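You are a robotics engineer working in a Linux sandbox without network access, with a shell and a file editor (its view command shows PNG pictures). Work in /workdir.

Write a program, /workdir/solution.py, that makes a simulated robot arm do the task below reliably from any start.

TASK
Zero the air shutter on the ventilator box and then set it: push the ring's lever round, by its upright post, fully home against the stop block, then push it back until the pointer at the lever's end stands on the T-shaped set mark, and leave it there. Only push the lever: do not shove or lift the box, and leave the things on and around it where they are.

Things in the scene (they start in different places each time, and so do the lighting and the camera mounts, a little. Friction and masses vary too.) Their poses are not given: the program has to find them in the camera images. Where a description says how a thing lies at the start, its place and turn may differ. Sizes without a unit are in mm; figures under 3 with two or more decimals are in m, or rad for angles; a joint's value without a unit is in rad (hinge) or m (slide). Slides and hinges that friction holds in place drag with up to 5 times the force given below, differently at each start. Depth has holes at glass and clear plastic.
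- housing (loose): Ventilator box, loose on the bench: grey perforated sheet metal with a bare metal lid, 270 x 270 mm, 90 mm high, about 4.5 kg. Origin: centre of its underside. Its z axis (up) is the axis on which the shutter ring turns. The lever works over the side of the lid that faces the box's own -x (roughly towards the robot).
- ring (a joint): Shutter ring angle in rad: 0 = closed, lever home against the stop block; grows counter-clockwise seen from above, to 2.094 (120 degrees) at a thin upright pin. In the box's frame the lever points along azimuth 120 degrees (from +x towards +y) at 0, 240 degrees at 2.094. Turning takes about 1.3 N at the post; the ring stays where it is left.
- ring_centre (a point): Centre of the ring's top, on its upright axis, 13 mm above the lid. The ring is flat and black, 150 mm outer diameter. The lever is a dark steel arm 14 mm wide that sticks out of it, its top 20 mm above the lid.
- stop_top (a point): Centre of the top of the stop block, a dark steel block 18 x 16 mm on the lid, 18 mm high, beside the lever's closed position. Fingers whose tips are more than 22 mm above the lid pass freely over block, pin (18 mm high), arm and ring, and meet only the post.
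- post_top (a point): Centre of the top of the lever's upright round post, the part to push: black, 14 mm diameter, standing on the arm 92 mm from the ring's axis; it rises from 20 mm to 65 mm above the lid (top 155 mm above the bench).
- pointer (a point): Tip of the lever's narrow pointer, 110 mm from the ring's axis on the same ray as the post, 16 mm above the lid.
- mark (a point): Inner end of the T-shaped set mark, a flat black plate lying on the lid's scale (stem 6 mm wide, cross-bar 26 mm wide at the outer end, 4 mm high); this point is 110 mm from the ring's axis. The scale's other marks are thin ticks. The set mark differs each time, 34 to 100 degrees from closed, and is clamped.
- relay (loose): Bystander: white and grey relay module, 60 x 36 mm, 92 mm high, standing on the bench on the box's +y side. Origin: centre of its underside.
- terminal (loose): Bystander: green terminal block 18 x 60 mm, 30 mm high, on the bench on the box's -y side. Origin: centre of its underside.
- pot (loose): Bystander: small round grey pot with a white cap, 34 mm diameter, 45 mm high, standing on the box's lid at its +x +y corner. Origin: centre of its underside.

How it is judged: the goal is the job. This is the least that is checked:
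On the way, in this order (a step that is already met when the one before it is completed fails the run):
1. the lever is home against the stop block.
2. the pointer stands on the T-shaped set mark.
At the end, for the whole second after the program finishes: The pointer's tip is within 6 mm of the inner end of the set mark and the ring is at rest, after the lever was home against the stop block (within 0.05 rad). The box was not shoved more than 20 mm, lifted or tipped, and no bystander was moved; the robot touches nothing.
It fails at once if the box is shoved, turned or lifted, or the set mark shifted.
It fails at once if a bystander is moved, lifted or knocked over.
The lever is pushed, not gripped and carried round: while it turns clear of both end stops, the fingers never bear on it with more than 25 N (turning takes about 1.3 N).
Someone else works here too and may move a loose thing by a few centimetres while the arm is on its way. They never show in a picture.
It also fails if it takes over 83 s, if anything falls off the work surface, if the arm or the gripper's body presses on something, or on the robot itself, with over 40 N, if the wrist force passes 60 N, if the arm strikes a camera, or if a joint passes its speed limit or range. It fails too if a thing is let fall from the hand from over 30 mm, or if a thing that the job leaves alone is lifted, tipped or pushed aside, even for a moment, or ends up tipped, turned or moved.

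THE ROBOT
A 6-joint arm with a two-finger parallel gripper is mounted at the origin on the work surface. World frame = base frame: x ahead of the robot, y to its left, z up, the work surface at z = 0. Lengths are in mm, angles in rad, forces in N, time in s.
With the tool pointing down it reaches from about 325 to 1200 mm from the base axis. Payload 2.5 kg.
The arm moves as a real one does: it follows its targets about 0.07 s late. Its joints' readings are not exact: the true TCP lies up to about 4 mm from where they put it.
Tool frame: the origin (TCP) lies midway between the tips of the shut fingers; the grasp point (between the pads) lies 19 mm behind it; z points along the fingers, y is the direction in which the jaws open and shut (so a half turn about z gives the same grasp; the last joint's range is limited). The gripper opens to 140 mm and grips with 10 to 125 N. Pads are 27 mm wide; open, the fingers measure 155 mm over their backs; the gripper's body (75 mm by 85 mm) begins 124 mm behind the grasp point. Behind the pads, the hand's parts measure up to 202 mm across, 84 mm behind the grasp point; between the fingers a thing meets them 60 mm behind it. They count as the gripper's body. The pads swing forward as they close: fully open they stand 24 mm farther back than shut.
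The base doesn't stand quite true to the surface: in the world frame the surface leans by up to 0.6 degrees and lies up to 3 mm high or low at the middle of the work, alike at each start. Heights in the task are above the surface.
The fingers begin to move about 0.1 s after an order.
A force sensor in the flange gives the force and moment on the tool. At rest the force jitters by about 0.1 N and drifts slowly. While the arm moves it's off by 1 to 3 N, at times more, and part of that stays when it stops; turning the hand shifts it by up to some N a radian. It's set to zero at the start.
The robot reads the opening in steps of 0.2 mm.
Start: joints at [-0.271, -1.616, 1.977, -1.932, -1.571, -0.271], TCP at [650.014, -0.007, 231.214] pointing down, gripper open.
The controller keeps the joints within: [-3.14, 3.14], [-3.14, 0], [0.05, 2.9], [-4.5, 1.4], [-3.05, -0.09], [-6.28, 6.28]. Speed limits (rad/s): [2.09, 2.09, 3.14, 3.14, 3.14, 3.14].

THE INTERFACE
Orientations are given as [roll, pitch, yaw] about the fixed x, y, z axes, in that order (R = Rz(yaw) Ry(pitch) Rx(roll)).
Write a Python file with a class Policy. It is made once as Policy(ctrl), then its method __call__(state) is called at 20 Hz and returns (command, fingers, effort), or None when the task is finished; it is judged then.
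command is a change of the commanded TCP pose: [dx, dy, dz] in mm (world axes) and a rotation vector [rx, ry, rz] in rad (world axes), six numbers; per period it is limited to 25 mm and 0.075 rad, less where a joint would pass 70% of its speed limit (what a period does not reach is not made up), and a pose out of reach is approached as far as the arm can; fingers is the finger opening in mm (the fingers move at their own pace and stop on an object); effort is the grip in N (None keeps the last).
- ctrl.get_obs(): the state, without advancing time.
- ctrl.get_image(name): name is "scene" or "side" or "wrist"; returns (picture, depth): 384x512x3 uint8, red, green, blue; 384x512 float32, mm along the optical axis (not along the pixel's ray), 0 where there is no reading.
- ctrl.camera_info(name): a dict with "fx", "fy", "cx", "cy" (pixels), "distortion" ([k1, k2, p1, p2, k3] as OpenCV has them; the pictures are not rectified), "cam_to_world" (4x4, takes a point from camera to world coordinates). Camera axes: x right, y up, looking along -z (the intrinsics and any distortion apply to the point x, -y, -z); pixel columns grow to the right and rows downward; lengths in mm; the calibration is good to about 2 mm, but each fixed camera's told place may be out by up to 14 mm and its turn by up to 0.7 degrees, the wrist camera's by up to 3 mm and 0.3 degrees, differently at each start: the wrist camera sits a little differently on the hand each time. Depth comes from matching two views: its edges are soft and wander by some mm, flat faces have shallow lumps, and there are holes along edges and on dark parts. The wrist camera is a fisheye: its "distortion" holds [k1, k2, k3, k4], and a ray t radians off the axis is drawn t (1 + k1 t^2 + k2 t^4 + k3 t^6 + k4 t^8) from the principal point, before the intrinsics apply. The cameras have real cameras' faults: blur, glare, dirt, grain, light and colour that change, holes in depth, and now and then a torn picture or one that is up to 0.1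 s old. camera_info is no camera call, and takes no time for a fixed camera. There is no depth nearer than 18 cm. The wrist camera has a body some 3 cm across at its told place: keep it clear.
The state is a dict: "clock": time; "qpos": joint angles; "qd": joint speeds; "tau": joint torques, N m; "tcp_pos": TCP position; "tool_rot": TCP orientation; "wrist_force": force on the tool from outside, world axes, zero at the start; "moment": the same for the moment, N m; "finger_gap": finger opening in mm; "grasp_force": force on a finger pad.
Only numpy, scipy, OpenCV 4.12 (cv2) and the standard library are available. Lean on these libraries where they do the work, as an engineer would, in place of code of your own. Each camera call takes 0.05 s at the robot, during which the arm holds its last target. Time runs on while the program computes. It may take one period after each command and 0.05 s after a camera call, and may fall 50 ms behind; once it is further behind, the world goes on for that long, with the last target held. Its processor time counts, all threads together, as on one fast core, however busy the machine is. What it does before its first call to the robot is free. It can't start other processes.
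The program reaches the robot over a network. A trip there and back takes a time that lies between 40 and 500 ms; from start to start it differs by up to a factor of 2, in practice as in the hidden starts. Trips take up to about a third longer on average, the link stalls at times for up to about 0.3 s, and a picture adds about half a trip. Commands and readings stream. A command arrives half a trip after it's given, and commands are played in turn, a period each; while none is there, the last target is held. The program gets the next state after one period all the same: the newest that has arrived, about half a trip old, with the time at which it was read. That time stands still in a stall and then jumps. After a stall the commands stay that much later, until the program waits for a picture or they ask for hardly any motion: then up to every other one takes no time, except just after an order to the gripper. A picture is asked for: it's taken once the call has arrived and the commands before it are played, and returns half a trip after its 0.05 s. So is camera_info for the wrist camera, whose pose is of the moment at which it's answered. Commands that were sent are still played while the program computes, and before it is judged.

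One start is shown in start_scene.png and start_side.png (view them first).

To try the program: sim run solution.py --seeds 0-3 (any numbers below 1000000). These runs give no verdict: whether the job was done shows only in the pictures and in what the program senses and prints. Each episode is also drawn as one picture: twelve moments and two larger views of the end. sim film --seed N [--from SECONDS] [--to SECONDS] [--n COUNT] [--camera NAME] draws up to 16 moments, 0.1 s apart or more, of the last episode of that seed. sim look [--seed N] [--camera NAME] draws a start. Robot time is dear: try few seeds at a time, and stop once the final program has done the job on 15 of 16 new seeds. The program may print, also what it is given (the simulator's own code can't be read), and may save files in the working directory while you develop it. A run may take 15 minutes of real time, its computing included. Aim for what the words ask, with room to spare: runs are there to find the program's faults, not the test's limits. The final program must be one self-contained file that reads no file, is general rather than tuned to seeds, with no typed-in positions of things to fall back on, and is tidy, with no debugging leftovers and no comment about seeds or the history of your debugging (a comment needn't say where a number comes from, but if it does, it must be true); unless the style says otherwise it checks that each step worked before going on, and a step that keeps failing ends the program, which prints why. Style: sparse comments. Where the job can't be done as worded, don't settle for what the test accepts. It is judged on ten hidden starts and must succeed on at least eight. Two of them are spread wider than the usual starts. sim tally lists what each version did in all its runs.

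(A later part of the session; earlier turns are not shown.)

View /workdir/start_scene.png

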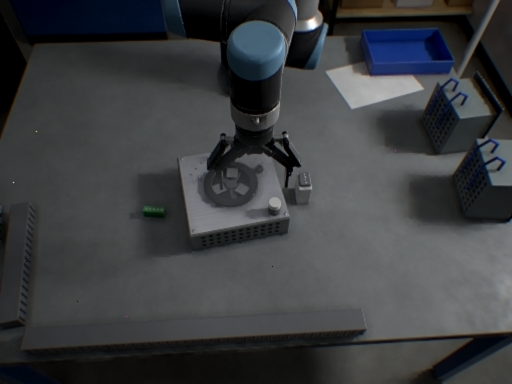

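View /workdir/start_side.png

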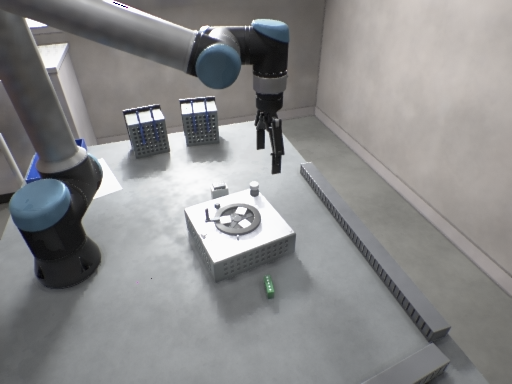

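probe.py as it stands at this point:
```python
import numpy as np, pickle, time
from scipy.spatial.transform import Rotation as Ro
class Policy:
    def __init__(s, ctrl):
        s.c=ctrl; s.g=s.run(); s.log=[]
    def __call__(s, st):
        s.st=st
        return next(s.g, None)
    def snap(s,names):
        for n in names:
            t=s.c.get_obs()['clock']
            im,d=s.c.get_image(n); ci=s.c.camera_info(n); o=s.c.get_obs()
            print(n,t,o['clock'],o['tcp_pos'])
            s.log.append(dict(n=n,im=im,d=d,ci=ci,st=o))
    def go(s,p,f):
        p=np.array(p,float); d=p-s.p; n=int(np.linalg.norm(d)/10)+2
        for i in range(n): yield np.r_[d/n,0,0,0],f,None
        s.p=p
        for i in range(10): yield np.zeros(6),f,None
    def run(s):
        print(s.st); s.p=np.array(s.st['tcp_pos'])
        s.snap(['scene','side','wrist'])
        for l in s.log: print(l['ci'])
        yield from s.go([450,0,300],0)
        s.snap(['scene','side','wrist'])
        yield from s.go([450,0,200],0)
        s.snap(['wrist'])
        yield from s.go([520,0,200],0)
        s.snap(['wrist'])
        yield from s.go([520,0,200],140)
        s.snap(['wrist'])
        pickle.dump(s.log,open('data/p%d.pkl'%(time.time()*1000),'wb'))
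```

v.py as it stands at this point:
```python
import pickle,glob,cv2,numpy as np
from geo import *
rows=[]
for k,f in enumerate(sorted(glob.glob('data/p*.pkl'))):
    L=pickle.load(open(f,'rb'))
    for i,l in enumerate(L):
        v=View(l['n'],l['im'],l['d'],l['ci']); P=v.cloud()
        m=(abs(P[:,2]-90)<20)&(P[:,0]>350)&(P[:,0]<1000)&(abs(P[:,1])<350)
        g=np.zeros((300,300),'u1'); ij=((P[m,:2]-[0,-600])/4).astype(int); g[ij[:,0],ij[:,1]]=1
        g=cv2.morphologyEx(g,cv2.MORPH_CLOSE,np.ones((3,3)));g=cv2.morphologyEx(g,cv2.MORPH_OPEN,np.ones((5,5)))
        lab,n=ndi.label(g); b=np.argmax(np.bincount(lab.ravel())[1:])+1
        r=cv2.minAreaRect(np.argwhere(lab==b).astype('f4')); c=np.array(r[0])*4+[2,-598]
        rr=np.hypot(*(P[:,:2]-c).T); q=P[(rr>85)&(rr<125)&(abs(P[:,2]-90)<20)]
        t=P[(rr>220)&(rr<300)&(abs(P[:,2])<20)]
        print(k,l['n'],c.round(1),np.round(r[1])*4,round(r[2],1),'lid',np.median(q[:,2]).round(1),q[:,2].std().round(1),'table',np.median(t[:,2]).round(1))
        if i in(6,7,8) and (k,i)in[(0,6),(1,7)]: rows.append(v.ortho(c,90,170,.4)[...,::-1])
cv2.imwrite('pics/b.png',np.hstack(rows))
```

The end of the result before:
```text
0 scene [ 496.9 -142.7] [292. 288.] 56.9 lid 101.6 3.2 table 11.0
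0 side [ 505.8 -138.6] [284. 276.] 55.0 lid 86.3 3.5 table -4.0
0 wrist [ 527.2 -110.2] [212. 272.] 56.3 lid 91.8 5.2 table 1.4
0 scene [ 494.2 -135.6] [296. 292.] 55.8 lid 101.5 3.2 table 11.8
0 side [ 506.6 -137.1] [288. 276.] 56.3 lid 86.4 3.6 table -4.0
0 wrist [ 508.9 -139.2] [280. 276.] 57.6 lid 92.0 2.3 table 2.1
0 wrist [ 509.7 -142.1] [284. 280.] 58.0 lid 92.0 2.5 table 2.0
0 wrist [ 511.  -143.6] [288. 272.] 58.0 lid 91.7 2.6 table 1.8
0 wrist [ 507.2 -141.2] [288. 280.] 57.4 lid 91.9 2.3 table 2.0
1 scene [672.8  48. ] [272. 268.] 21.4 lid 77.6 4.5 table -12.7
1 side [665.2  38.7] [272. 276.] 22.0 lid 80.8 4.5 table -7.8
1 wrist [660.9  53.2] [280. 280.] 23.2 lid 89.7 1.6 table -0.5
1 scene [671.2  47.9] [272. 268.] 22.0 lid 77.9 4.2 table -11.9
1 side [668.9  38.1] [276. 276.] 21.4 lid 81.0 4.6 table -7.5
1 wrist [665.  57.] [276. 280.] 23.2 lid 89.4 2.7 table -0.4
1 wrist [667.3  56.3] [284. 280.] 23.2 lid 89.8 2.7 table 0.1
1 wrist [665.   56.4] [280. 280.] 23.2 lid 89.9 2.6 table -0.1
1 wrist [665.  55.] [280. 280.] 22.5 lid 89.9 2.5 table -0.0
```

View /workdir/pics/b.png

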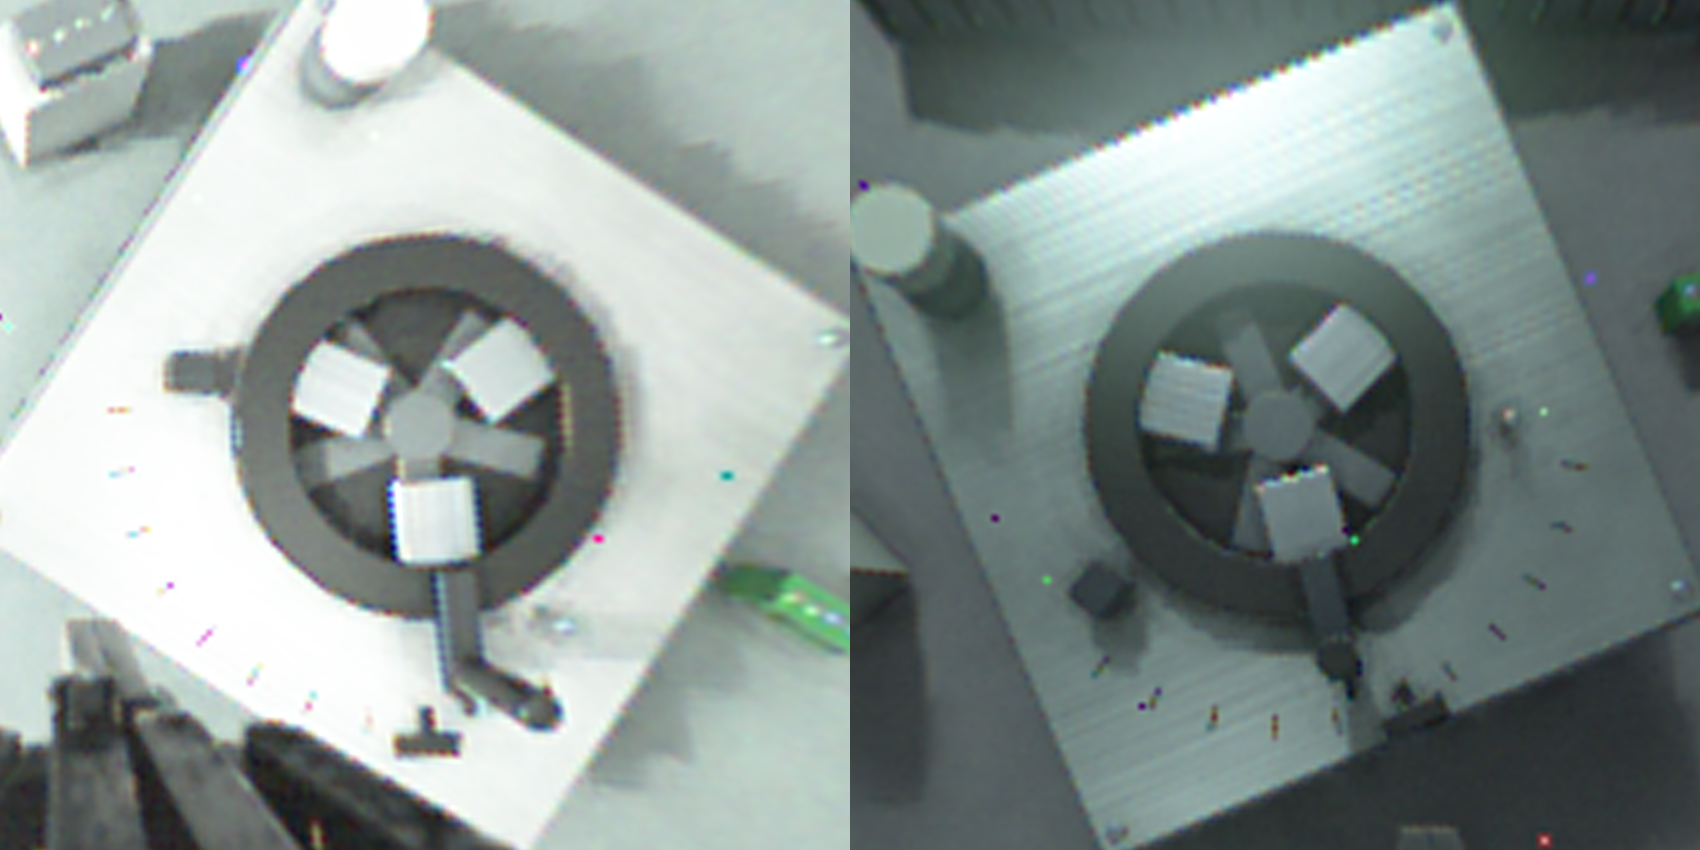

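```bash
cd /workdir; cat > base.py <<'E'
import cv2
import numpy as np
from scipy import ndimage, optimize
from scipy.spatial.transform import Rotation
cv2.setNumThreads(1)
DT=.05
def unit(a): return np.stack([np.cos(a), np.sin(a)], -1)
def wrap(a, period=2*np.pi): return (a + period/2) % period - period/2
class View:
    def __init__(self, image, depth, info, pose, fisheye):
        self.image, self.depth, self.fisheye = image, depth, fisheye
        self.K = np.array([[info["fx"], 0, info["cx"]], [0, info["fy"], info["cy"]], [0, 0, 1.0]])
        self.D = np.array(info["distortion"], float)
        self.R, self.eye = pose[:3, :3] * [1, -1, -1], pose[:3, 3]
    def project(self, xy, z):
        q = (np.concatenate([xy, np.broadcast_to(z, xy.shape[:-1])[..., None]], -1) - self.eye) @ self.R
        along = np.maximum(q[..., 2], 1.0)
        n = q[..., :2] / along[..., None]
        if self.fisheye:
            uv = cv2.fisheye.distortPoints(n.reshape(1, -1, 2), self.K, self.D[:4]).reshape(n.shape)
        else:
            r2=(n**2).sum(-1,keepdims=True)
            uv = n*(1+r2*(self.D[0]+r2*(self.D[1]+r2*self.D[4])))*np.diag(self.K)[:2]+self.K[:2,2]
        return np.moveaxis(uv[..., ::-1], -1, 0), along
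    def height(self, xy, z):
        px, along = self.project(xy, z)
        d = ndimage.map_coordinates(self.depth, px, order=0)
        return np.where(d > 0, self.eye[2] + (z - self.eye[2]) * d / along, np.nan)
def grid(c, half, step):
    g = np.arange(-half, half + step/2, step)
    return np.stack(np.meshgrid(g, g, indexing="ij"), -1) + c
def find_lid(view, around, half, z=90., step=6.):
    xy = grid(around, half, step)
    h = view.height(xy, z) - z
    seen = (np.abs(h) < 28).astype("f4") - (h < -45)
    k = grid(0, 28*step, step)
    best = (-np.inf,)
    for yaw in np.radians(np.arange(-45, 45, 3)):
        edge = np.maximum(np.abs(k @ unit(yaw)), np.abs(k @ unit(yaw + np.pi/2)))
        kernel = np.clip((137 - edge) / step, -1, 1) * (edge < 165)
        s = cv2.filter2D(seen, -1, (kernel/np.abs(kernel).sum()).astype("f4"), borderType=cv2.BORDER_CONSTANT)
        if s.max() > best[0]: best = (s.max(), xy[np.unravel_index(s.argmax(), s.shape)], yaw)
    return best
E
cat > probe.py <<'E'
import pickle,time
exec(open('/workdir/base.py').read())
class Policy:
    def __init__(s, ctrl):
        s.c=ctrl; s.g=s.run(); s.log=[]; s.info={}
    def __call__(s, st):
        s.st=st
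        return next(s.g, None)
    def tool(s):
        o=s.c.get_obs(); T=np.eye(4); T[:3,:3]=Rotation.from_euler('xyz',o['tool_rot']).as_matrix(); T[:3,3]=o['tcp_pos']; return T
    def snap(s,n):
        im,d=s.c.get_image(n)
        ci=s.info[n]; T=s.tool()@s.he if n=='wrist' else np.array(ci['cam_to_world'])
        s.log.append(dict(n=n,im=im,d=d,ci=ci,T=T,st=s.c.get_obs()))
        return View(im,d,ci,T,n=='wrist')
    def go(s,p,yaw,v=200):
        d=np.r_[np.array(p,float)-s.p,0,0,yaw-s.yaw]; n=int(max(np.linalg.norm(d[:3])/v,abs(d[5])/.9)/DT)+6
        for w in np.diff(.5-.5*np.cos(np.linspace(0,np.pi,n+1))): yield d*w,0,20
        s.p=np.array(p,float); s.yaw=yaw
        for i in range(6): yield np.zeros(6),0,20
    def run(s):
        s.p=np.array(s.st['tcp_pos']); s.yaw=0
        for n in ['scene','side','wrist']: s.info[n]=s.c.camera_info(n)
        s.he=np.linalg.inv(s.tool())@s.info['wrist']['cam_to_world']
        r=[find_lid(s.snap(n),np.array([650,0]),480) for n in ['scene','side']]; print(r)
        _,c,yaw=max(r,key=lambda a:a[0])
        yield from s.go(np.r_[c+80*unit(yaw),240],np.pi+yaw)
        v=s.snap('wrist'); _,c,yaw=r=find_lid(v,c,240); print(s.st['clock'],r)
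        yield from s.go(np.r_[c+70*unit(yaw),180],np.pi+yaw)
        v=s.snap('wrist'); _,c,yaw=r=find_lid(v,c,240); print(s.st['clock'],r)
        yield from s.go(np.r_[c+50*unit(yaw),132],np.pi+yaw)
        v=s.snap('wrist'); _,c,yaw=r=find_lid(v,c,240); print(s.st['clock'],r)
        s.snap('wrist')
        yield from s.go(np.r_[c+0*unit(yaw),132],np.pi+yaw)
        v=s.snap('wrist'); _,c,yaw=r=find_lid(v,c,240); print(s.st['clock'],r)
        pickle.dump(s.log,open('data/q%d.pkl'%(time.time()*1000),'wb'))
E
cat > t.py <<'E'
from base import *
import pickle,glob,time
for f in sorted(glob.glob('data/p*.pkl')):
    for l in pickle.load(open(f,'rb')):
        t=time.time(); print(l['n'],find_lid(View(l['im'],l['d'],l['ci'],l['ci']['cam_to_world'],l['n']=='wrist'),np.array([650,0]),480),time.time()-t)
E
python3 t.py
```

```text
scene (np.float32(0.749769), array([ 512., -138.]), np.float64(-0.5759586531581288)) 0.07872867584228516
side (np.float32(0.8697673), array([ 500., -162.]), np.float64(-0.5759586531581288)) 0.07111978530883789
wrist (np.float32(0.5288487), array([ 518., -132.]), np.float64(-0.5759586531581288)) 0.07143974304199219
scene (np.float32(0.86091286), array([ 506., -138.]), np.float64(-0.5759586531581288)) 0.0726325511932373
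side (np.float32(0.87006164), array([ 500., -162.]), np.float64(-0.5759586531581288)) 0.0709388256072998
wrist (np.float32(0.91994274), array([ 512., -138.]), np.float64(-0.5759586531581288)) 0.07058382034301758
wrist (np.float32(0.8839751), array([ 506., -132.]), np.float64(-0.5759586531581288)) 0.07139205932617188
wrist (np.float32(0.7214716), array([ 512., -132.]), np.float64(-0.5759586531581288)) 0.07134079933166504
wrist (np.float32(0.8182736), array([ 512., -132.]), np.float64(-0.5759586531581288)) 0.07100677490234375
scene (np.float32(0.91993064), array([686.,  48.]), np.float64(0.3665191429188092)) 0.07306742668151855
side (np.float32(0.8690011), array([656.,  12.]), np.float64(0.3665191429188092)) 0.0706474781036377
wrist (np.float32(0.8845496), array([662.,  54.]), np.float64(0.4188790204786391)) 0.0704653263092041
scene (np.float32(0.92592514), array([680.,  48.]), np.float64(0.3665191429188092)) 0.06822800636291504
side (np.float32(0.8835759), array([656.,  12.]), np.float64(0.3665191429188092)) 0.07043004035949707
wrist (np.float32(0.9498607), array([662.,  54.]), np.float64(0.4188790204786391)) 0.06897354125976562
wrist (np.float32(0.9408422), array([662.,  54.]), np.float64(0.4188790204786391)) 0.06870198249816895
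wrist (np.float32(0.94284207), array([662.,  54.]), np.float64(0.4188790204786391)) 0.06792664527893066
wrist (np.float32(0.93938696), array([662.,  54.]), np.float64(0.4188790204786391)) 0.07006049156188965
```

```bash
cd /workdir; sim run probe.py --seeds 1-6; cat > v.py <<'E'
from base import *
import pickle,glob,sys
rows=[]
for k,f in enumerate(sorted(glob.glob('data/q*.pkl'))):
    L=pickle.load(open(f,'rb')); row=[]
    for i in (3,4,6):
        l=L[i]; v=View(l['im'],l['d'],l['ci'],l['T'],True)
        _,c,yaw=find_lid(v,v.eye[:2],240)
        g=-grid(0,150,.5); xy=c+g[...,:1]*unit(yaw)+g[...,1:]*unit(yaw+np.pi/2)
        px,_=v.project(xy,90.)
        row.append(cv2.remap(l['im'],px[1].astype('f4'),px[0].astype('f4'),cv2.INTER_CUBIC)[...,::-1])
    rows.append(np.hstack(row))
cv2.imwrite('pics/a0.png',np.vstack(rows[:3]));cv2.imwrite('pics/a1.png',np.vstack(rows[3:]))
E
python3 v.py
```

View /workdir/pics/a0.png

View /workdir/pics/a1.png

```text
seed 1: ran (12.05 s)
  peaks (forces smoothed over 0.04 s; joint_speed as a share of its limit): {'wrist_N': 1.69, 'joint_speed': 0.4}
  printed:
    [(np.float32(0.92022234), array([686.,  48.]), np.float64(0.3665191429188092)), (np.float32(0.86794686), array([656.,  12.]), np.float64(0.3665191429188092))]
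    5.5417 (np.float32(0.90510356), array([674.,  48.]), np.float64(0.4188790204786391))
    6.95 (np.float32(0.85218793), array([674.,  48.]), np.float64(0.4188790204786391))
    8.3 (np.float32(0.7939789), array([674.,  48.]), np.float64(0.4188790204786391))
    10.1083 (np.float32(0.6727713), array([668.,  48.]), np.float64(0.4188790204786391))
seed 2: ran (11.47 s, 0.07 s of it while the program computed)
  peaks (forces smoothed over 0.04 s; joint_speed as a share of its limit): {'wrist_N': 1.32, 'joint_speed': 0.42}
  printed:
    [(np.float32(0.75721484), array([554., -30.]), np.float64(-0.15707963267948966)), (np.float32(0.73418015), array([542., -66.]), np.float64(-0.15707963267948966))]
    5.0833 (np.float32(0.9248648), array([542., -42.]), np.float64(-0.10471975511965978))
    6.4833 (np.float32(0.8560497), array([542., -42.]), np.float64(-0.15707963267948966))
    7.7917 (np.float32(0.78731894), array([542., -42.]), np.float64(-0.10471975511965978))
    9.475 (np.float32(0.65753156), array([542., -42.]), np.float64(-0.10471975511965978))
seed 3: ran (11.3 s)
  peaks (forces smoothed over 0.04 s; joint_speed as a share of its limit): {'wrist_N': 1.66, 'joint_speed': 0.42}
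  printed:
    [(np.float32(0.75783485), array([572.,   6.]), np.float64(-0.15707963267948966)), (np.float32(0.80833817), array([548., -18.]), np.float64(-0.15707963267948966))]
    4.9083 (np.float32(0.8980753), array([554.,   6.]), np.float64(-0.15707963267948966))
    6.325 (np.float32(0.8645574), array([554.,   6.]), np.float64(-0.15707963267948966))
    7.6583 (np.float32(0.7912965), array([554.,   6.]), np.float64(-0.15707963267948966))
    9.4 (np.float32(0.6538735), array([554.,   6.]), np.float64(-0.15707963267948966))
seed 4: ran (11.17 s, 0.1 s of it while the program computed)
  peaks (forces smoothed over 0.04 s; joint_speed as a share of its limit): {'wrist_N': 1.66, 'joint_speed': 0.39}
  printed:
    [(np.float32(0.89674634), array([686., 108.]), np.float64(-0.15707963267948966)), (np.float32(0.78282166), array([680.,  72.]), np.float64(-0.20943951023931956))]
    4.9917 (np.float32(0.8666347), array([692., 108.]), np.float64(-0.15707963267948966))
    6.3083 (np.float32(0.8269183), array([692., 108.]), np.float64(-0.15707963267948966))
    7.5833 (np.float32(0.7595065), array([692., 108.]), np.float64(-0.15707963267948966))
    9.2833 (np.float32(0.6240766), array([692., 108.]), np.float64(-0.15707963267948966))
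seed 5: ran (12.26 s, 0.06 s of it while the program computed)
  peaks (forces smoothed over 0.04 s; joint_speed as a share of its limit): {'wrist_N': 2.55, 'joint_speed': 0.41}
  printed:
    [(np.float32(0.9067081), array([662.,   6.]), np.float64(0.0)), (np.float32(0.74938434), array([638., -12.]), np.float64(0.0))]
    5.475 (np.float32(0.89621204), array([650.,  12.]), np.float64(0.0))
    6.975 (np.float32(0.8232673), array([650.,  12.]), np.float64(0.0))
    8.3333 (np.float32(0.7514953), array([650.,  12.]), np.float64(0.0))
    10.25 (np.float32(0.6219655), array([650.,  12.]), np.float64(0.0))
seed 6: ran (10.17 s)
  peaks (forces smoothed over 0.04 s; joint_speed as a share of its limit): {'wrist_N': 1.49, 'joint_speed': 0.43}
  printed:
    [(np.float32(0.9192272), array([ 650., -120.]), np.float64(-0.5235987755982988)), (np.float32(0.83136785), array([ 632., -132.]), np.float64(-0.5235987755982988))]
    4.3417 (np.float32(0.92157865), array([ 638., -126.]), np.float64(-0.5235987755982988))
    5.625 (np.float32(0.87691283), array([ 638., -126.]), np.float64(-0.5235987755982988))
    6.8417 (np.float32(0.8101876), array([ 638., -126.]), np.float64(-0.5235987755982988))
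    8.35 (np.float32(0.67299306), array([ 638., -126.]), np.float64(-0.5235987755982988))
seed 1 drawn, picture: /workdir/pics/film_8_1.png
seed 2 drawn, picture: /workdir/pics/film_8_2.png
seed 3 drawn, picture: /workdir/pics/film_8_3.png
seed 4 drawn, picture: /workdir/pics/film_8_4.png
seed 5 drawn, picture: /workdir/pics/film_8_5.png
seed 6 drawn, picture: /workdir/pics/film_8_6.png
6 run
```

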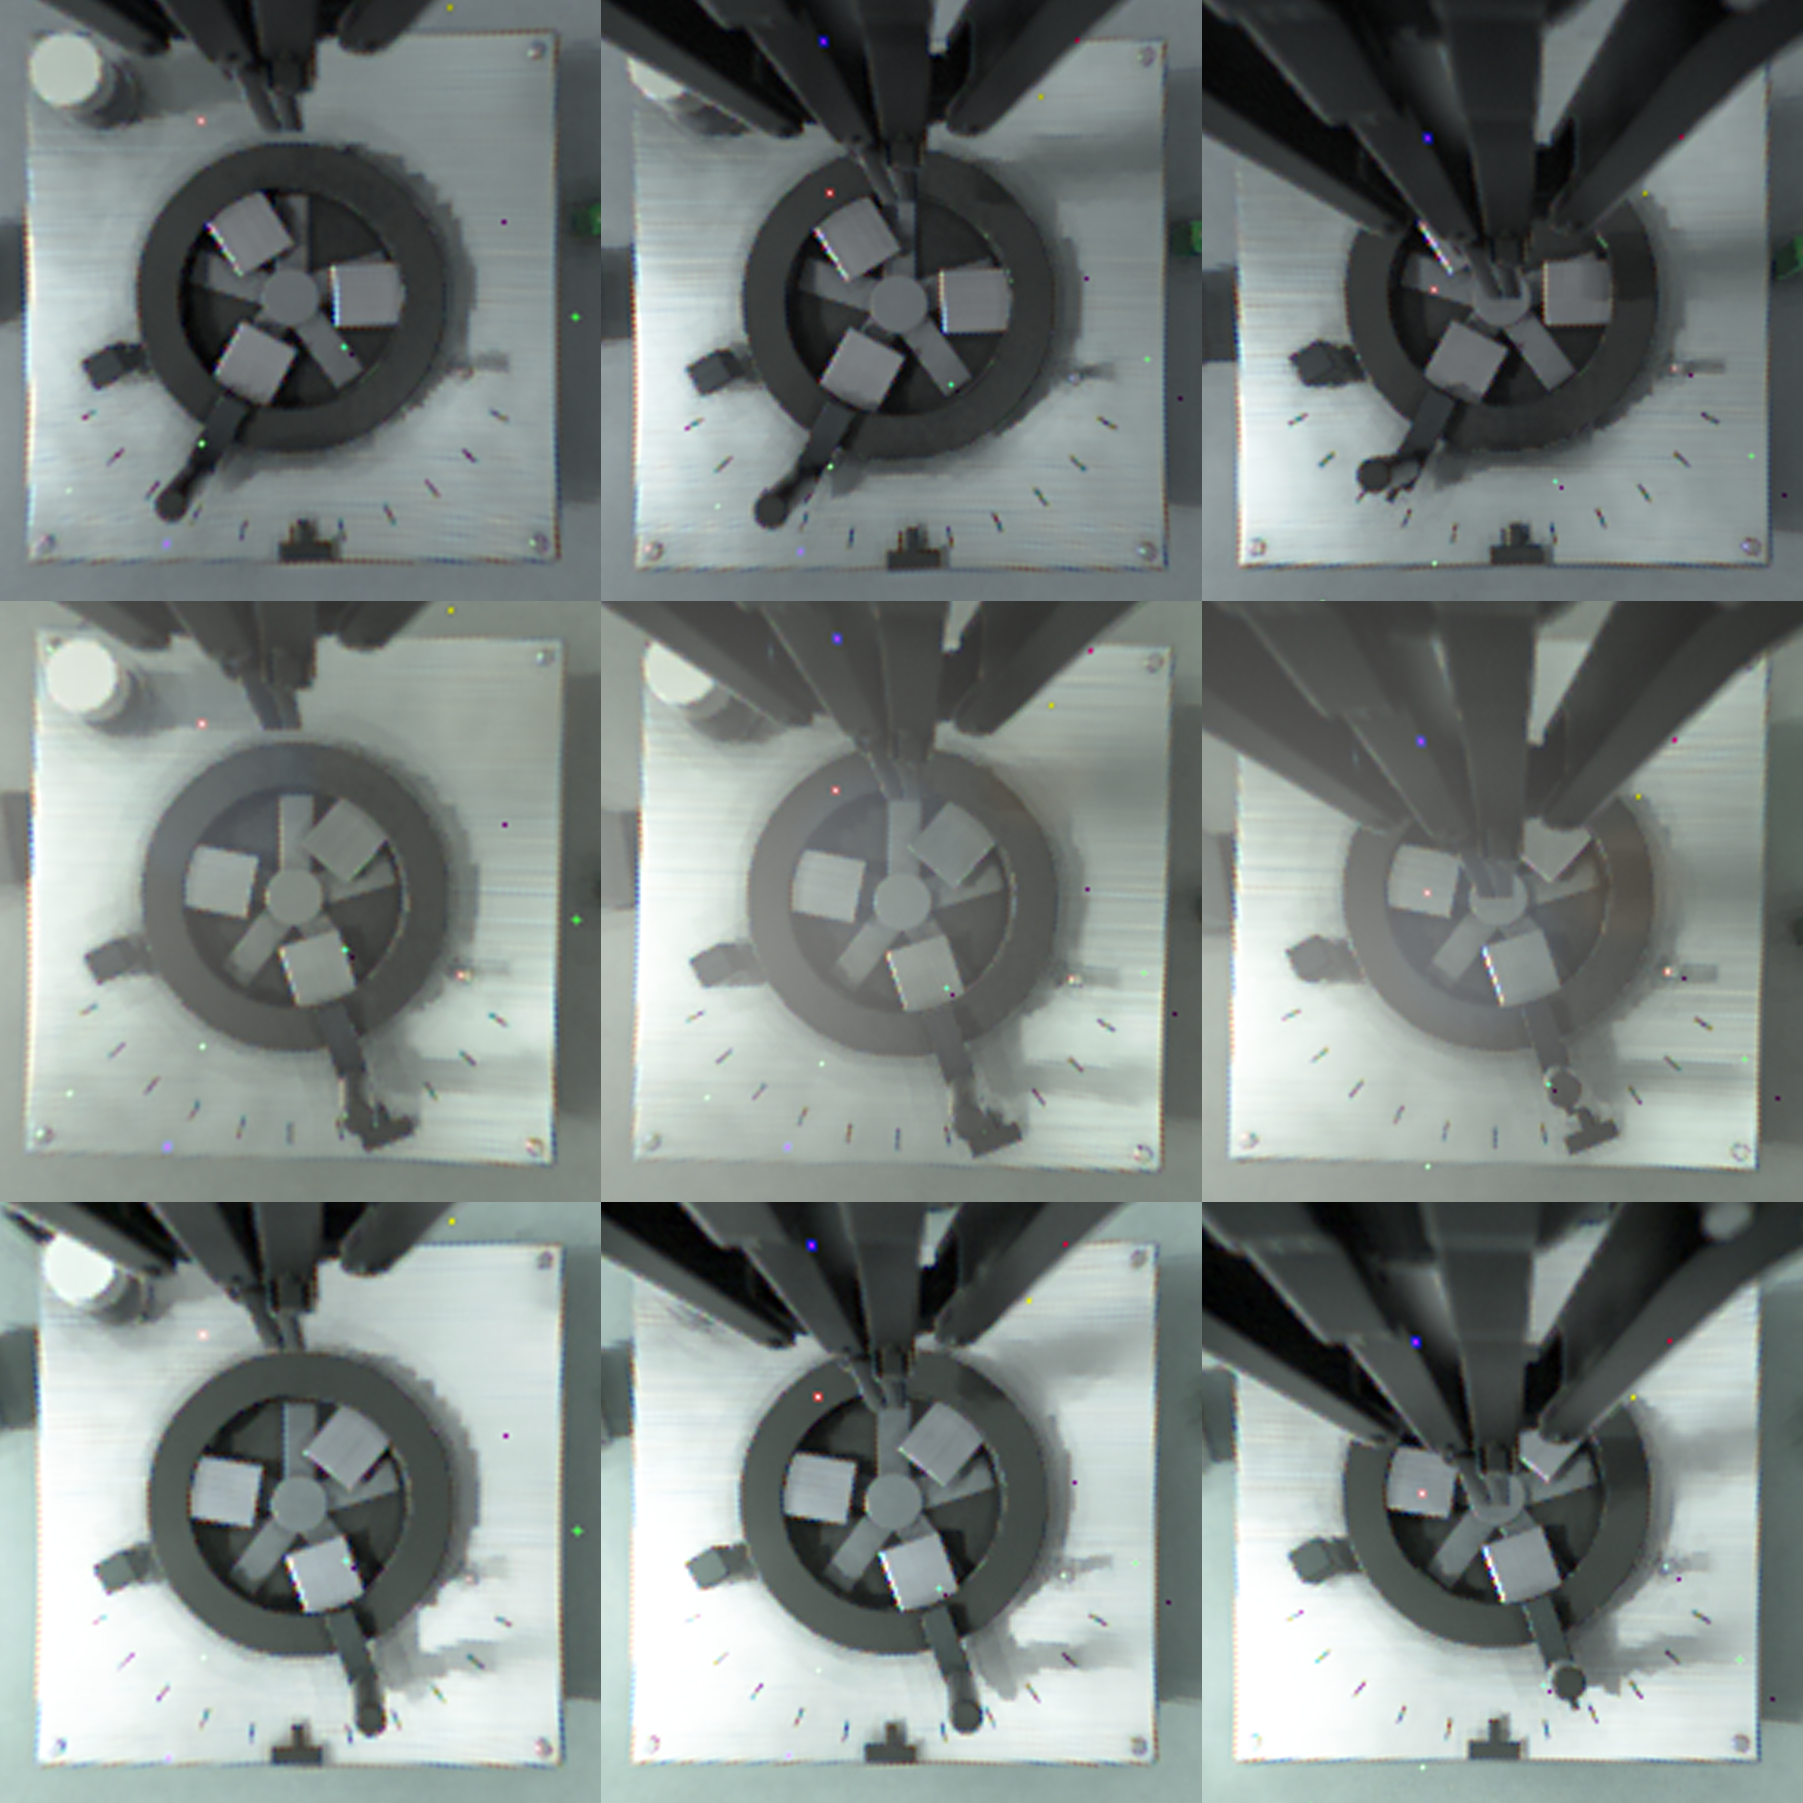

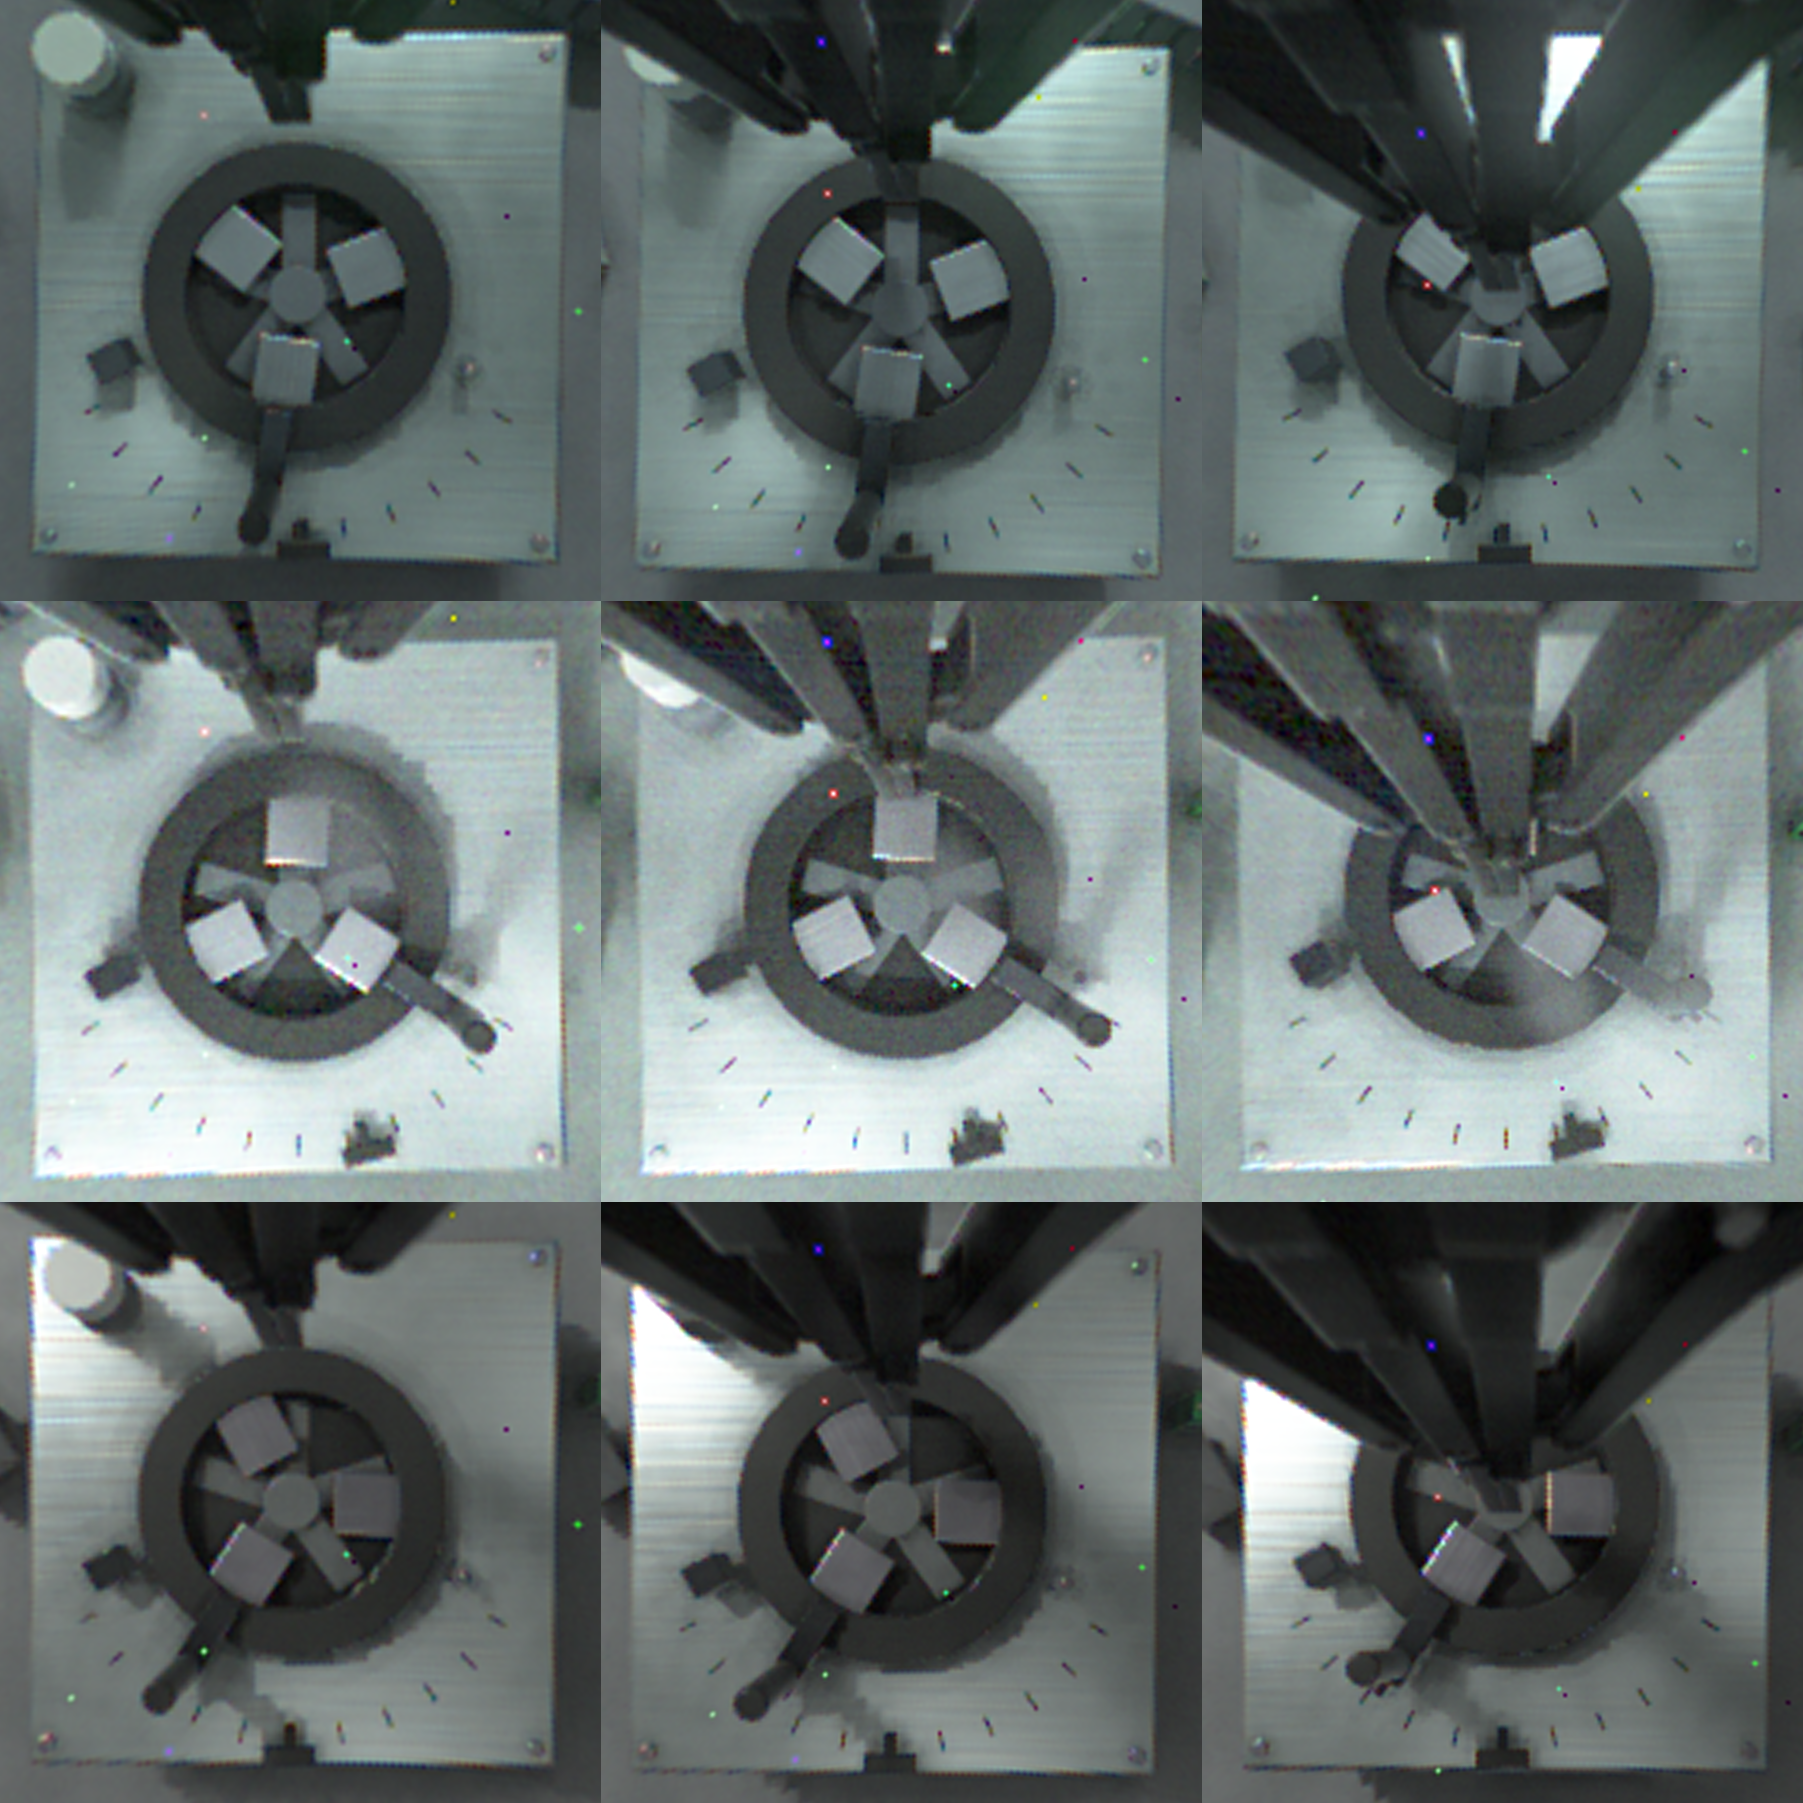

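```bash
cd /workdir; cat > t.py <<'E'
from base import *
import pickle,glob,time
def lum(v):
    g=v.image.astype('f4')@np.array([.3,.5,.2],'f4'); return np.log(cv2.GaussianBlur(g,(0,0),.6)+10)
def samp(v,xy,z): return ndimage.map_coordinates(v.L,v.project(xy,z)[0],order=1)
def contrast(v,xy,z,n,d=1.5): return samp(v,xy+d*n,z)-samp(v,xy-d*n,z)
def outline(poly,z,closed=False,step=1.5):
    o=[]
    for a,b in zip(poly[:-1],poly[1:]):
        a,b=np.array(a,float),np.array(b,float); L=np.linalg.norm(b-a); n=max(int(L/step),1); t=(b-a)/L
        for s in (np.arange(n)+.5)/n: o.append([*(a+s*(b-a)),z,t[1],-t[0]])
    return np.array(o)
def sym(o): return np.vstack([o,o*[1,-1,1,1,-1]])
def sweep(v,c,z,sh,A):
    u=unit(A)[:,None]; w=unit(A+np.pi/2)[:,None]
    return np.tanh(contrast(v,c+sh[:,0:1]*u+sh[:,1:2]*w,z+sh[:,2],sh[:,3:4]*u+sh[:,4:5]*w)/.35)
a=np.linspace(-np.pi,np.pi,28,endpoint=False)
POST=np.c_[[92,0]+7*unit(a),0*a+65,unit(a)]
ARM=sym(outline([(76,-7),(92,-7)],20))
MARK=sym(outline([(110,0),(110,-3),(122,-3),(122,-13),(131,-13),(131,0)],4))
STOP=outline([(83,-8),(101,-8),(101,8),(83,8)],18)
BL=sym(outline([(21,0),(21,-15.5),(50,-15.5)],12))
acc={k:[] for k in 'LMS'}
for f in sorted(glob.glob('data/q*.pkl')):
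    print()
    for i,l in enumerate(pickle.load(open(f,'rb'))[2:]):
        v=View(l['im'],l['d'],l['ci'],l['T'],True); v.L=lum(v)
        _,c,yaw=find_lid(v,v.eye[:2],240)
        A=np.radians(np.arange(0,360,3.)); u=unit(A)
        h=v.height(c+np.arange(88,126,4)[:,None,None]*u,90.); z=np.median(h[np.abs(h-90)<15])
        tcp=l['st']['tcp_pos'][:2]; out=-unit(l['st']['tool_rot'][2]+np.pi)
        rel=c+75*u-tcp; ok=rel@out>-.4*np.abs(rel@[-out[1],out[0]])+8; u=u[ok]
        C=grid(c,14,1.).reshape(-1,2); s=np.tanh(contrast(v,C[:,None]+75*u,z+13,u)/.35).mean(1); c=C[s.argmax()]
        for it in range(2):
            r=np.arange(72,78.1,.25); e=contrast(v,c+r[:,None,None]*u,z+13,u,1.); P=c+r[e.argmax(0)][:,None]*u; w=np.clip(e.max(0)/.3,0,1)
            x=optimize.least_squares(lambda x:np.r_[w*(np.linalg.norm(P-x[:2],axis=1)-x[2])],[*c,75],loss='cauchy',f_scale=.5).x; c=x[:2]
        Y=yaw+np.radians(np.arange(-5,5,.1)); sq=outline([(135,-135),(135,135),(-135,135),(-135,-135),(135,-135)],0,step=4)
        yi=Y[np.abs(sweep(v,c,z,sq,Y)).mean(1).argmax()]
        A=yi+np.radians(np.arange(100,260,.2)); R=lambda a:round(np.degrees(a-yi),1)
        res={}
        for n,sh,AA in [('post',POST,A),('arm',ARM,A),('mark',MARK,A),('stop',STOP,A[:100])]:
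            sc=sweep(v,c,z,sh,AA).mean(1); res[n]=(AA[sc.argmax()],sc.max())
        AA=res['post'][0]+np.radians(np.arange(-10,10,.2)); sc=-sum(sweep(v,c,z,BL,AA+k*2*np.pi/3).mean(1) for k in range(3))/3; res['blade']=(AA[sc.argmax()],sc.max())
        print(i,c.round(1),'z%.1f r%.1f s%.2f yaw %.1f %.1f'%(z,x[2],s.max(),np.degrees(yaw),np.degrees(yi)),' '.join('%s %.1f %.2f'%(n,R(a),s) for n,(a,s) in res.items()))
        g=grid(0,75,.25)+[70,0]
        for k,aa,zz in [('L',res['post'][0],16),('M',res['mark'][0],4),('S',yi+np.radians(120),18)]:
            if i==4 or (k!='L' and i>1):
                im=samp(v,c+g[...,:1]*unit(aa)+g[...,1:]*unit(aa+np.pi/2),z+zz); acc[k].append((im-im.mean())/im.std())
o=[]
for k in acc:
    m=np.mean(acc[k],0); m=cv2.cvtColor(((m-m.min())/np.ptp(m)*255).astype('u1'),cv2.COLOR_GRAY2BGR)
    m[20::40,::4]=(0,0,255); m[::4,20::40]=(0,0,255); m[420,:]=(0,255,0); m[::2,300]=(0,255,0); o.append(m)
cv2.imwrite('pics/b.png',np.hstack(o))
E
python3 t.py
```

View /workdir/pics/b.png

```text

0 [552.1   6.1] z90.4 r74.6 s0.58 yaw -9.0 -6.3 post 148.4 0.73 arm 148.8 0.88 mark 180.0 0.71 stop 107.8 0.81 blade 149.6 0.74
1 [552.3   6.5] z90.9 r74.5 s0.62 yaw -9.0 -12.0 post 154.4 0.76 arm 113.2 0.85 mark 186.0 0.70 stop 113.6 0.84 blade 155.4 0.81
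2 [552.    7.2] z91.1 r74.3 s0.60 yaw -9.0 -6.5 post 149.0 0.77 arm 149.2 0.90 mark 180.6 0.69 stop 108.2 0.88 blade 150.2 0.86
3 [551.9   7.2] z91.2 r74.3 s0.60 yaw -9.0 -6.5 post 149.0 0.76 arm 149.2 0.90 mark 180.6 0.67 stop 108.2 0.88 blade 150.2 0.86
4 [551.9   7.9] z91.4 r74.1 s0.53 yaw -9.0 -6.2 post 148.6 0.84 arm 149.0 0.90 mark 180.6 0.69 stop 108.6 0.74 blade 149.2 0.66

0 [542.1 -42.7] z93.3 r73.5 s0.40 yaw -6.0 -10.6 post 204.2 0.35 arm 202.8 0.59 mark 206.0 0.37 stop 113.8 0.65 blade 203.0 0.71
1 [541.7 -42.6] z92.9 r73.7 s0.44 yaw -6.0 -10.7 post 205.2 0.32 arm 203.2 0.62 mark 206.2 0.42 stop 114.0 0.68 blade 203.0 0.68
2 [541.2 -42.5] z92.7 r73.5 s0.35 yaw -6.0 -10.5 post 203.6 0.32 arm 202.8 0.48 mark 206.0 0.30 stop 114.0 0.58 blade 202.6 0.56
3 [541.1 -42.5] z92.7 r73.5 s0.34 yaw -9.0 -10.5 post 203.8 0.33 arm 202.8 0.48 mark 206.0 0.30 stop 114.0 0.59 blade 202.6 0.56
4 [540.4 -41.9] z92.8 r73.3 s0.31 yaw -6.0 -3.6 post 196.0 0.47 arm 196.6 0.27 mark 199.0 0.38 stop 107.0 0.50 blade 195.6 0.53

0 [693.5 104.9] z88.3 r73.9 s0.60 yaw -9.0 -11.7 post 202.4 0.75 arm 202.4 0.80 mark 181.6 0.74 stop 113.2 0.76 blade 203.0 0.83
1 [693.1 105.2] z88.3 r73.9 s0.65 yaw -9.0 -12.1 post 203.0 0.75 arm 202.8 0.81 mark 182.2 0.72 stop 113.6 0.78 blade 203.6 0.86
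2 [692.9 105.7] z88.4 r74.0 s0.65 yaw -9.0 -11.8 post 202.8 0.81 arm 202.8 0.87 mark 181.8 0.69 stop 113.4 0.77 blade 203.0 0.87
3 [692.9 105.7] z88.4 r73.9 s0.65 yaw -9.0 -12.0 post 203.0 0.81 arm 203.0 0.86 mark 182.0 0.68 stop 113.6 0.77 blade 203.2 0.87
4 [692.4 106.5] z88.5 r73.6 s0.62 yaw -9.0 -6.1 post 197.0 0.86 arm 110.2 0.56 mark 176.2 0.69 stop 108.4 0.74 blade 196.8 0.71

0 [670.1  45.6] z89.4 r74.4 s0.63 yaw 24.0 24.6 post 170.8 0.73 arm 170.8 0.66 mark 180.6 0.57 stop 109.0 0.64 blade 171.0 0.77
1 [670.  46.] z89.7 r74.3 s0.67 yaw 24.0 21.2 post 174.2 0.75 arm 174.0 0.79 mark 183.8 0.54 stop 112.4 0.65 blade 174.4 0.83
2 [669.7  46.3] z90.0 r74.2 s0.68 yaw 24.0 25.6 post 169.6 0.78 arm 169.8 0.85 mark 179.4 0.63 stop 108.0 0.62 blade 170.0 0.85
3 [669.7  46.3] z90.0 r74.2 s0.68 yaw 24.0 25.6 post 169.6 0.78 arm 169.8 0.85 mark 179.4 0.62 stop 108.0 0.63 blade 170.0 0.85
4 [669.1  46.5] z90.1 r74.3 s0.54 yaw 24.0 25.7 post 169.6 0.88 arm 169.6 0.61 mark 179.0 0.62 stop 108.2 0.44 blade 169.8 0.70

0 [ 638.1 -125.1] z93.9 r73.7 s0.56 yaw -30.0 -33.0 post 239.6 0.70 arm 239.6 0.81 mark 199.6 0.72 stop 114.2 0.78 blade 239.6 0.75
1 [ 637.9 -124.9] z93.7 r73.8 s0.64 yaw -30.0 -32.8 post 239.2 0.76 arm 239.2 0.87 mark 199.4 0.64 stop 114.2 0.80 blade 239.4 0.74
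2 [ 637.5 -124.2] z93.7 r73.7 s0.64 yaw -30.0 -32.5 post 239.0 0.78 arm 239.2 0.81 mark 199.2 0.58 stop 113.8 0.83 blade 239.2 0.77
3 [ 637.5 -124.2] z93.7 r73.7 s0.65 yaw -30.0 -32.1 post 238.6 0.77 arm 238.8 0.81 mark 198.8 0.58 stop 113.4 0.82 blade 238.8 0.76
4 [ 637.5 -123.6] z93.8 r73.7 s0.67 yaw -30.0 -26.1 post 232.6 0.28 arm 107.4 0.51 mark 192.6 0.64 stop 108.0 0.72 blade 232.2 0.56

0 [649.7  13.2] z91.2 r73.7 s0.55 yaw 0.0 2.8 post 144.4 0.66 arm 145.2 0.67 mark 176.2 0.56 stop 107.4 0.74 blade 144.6 0.68
1 [646.8  12.8] z91.0 r75.2 s0.57 yaw 0.0 -2.8 post 185.6 0.49 arm 149.2 0.73 mark 181.4 0.32 stop 111.2 0.79 blade 176.4 0.11
2 [648.8  13.7] z90.9 r73.5 s0.57 yaw 0.0 3.6 post 143.8 0.63 arm 143.4 0.82 mark 175.4 0.54 stop 106.2 0.77 blade 144.6 0.77
3 [648.7  13.8] z90.8 r73.5 s0.57 yaw 0.0 3.6 post 143.8 0.64 arm 143.4 0.82 mark 175.4 0.54 stop 106.0 0.76 blade 144.6 0.77
4 [646.5  10.2] z91.0 r77.1 s0.51 yaw 0.0 4.1 post 140.4 0.70 arm 140.4 0.83 mark 173.0 0.26 stop 105.2 0.68 blade 135.0 0.14
```

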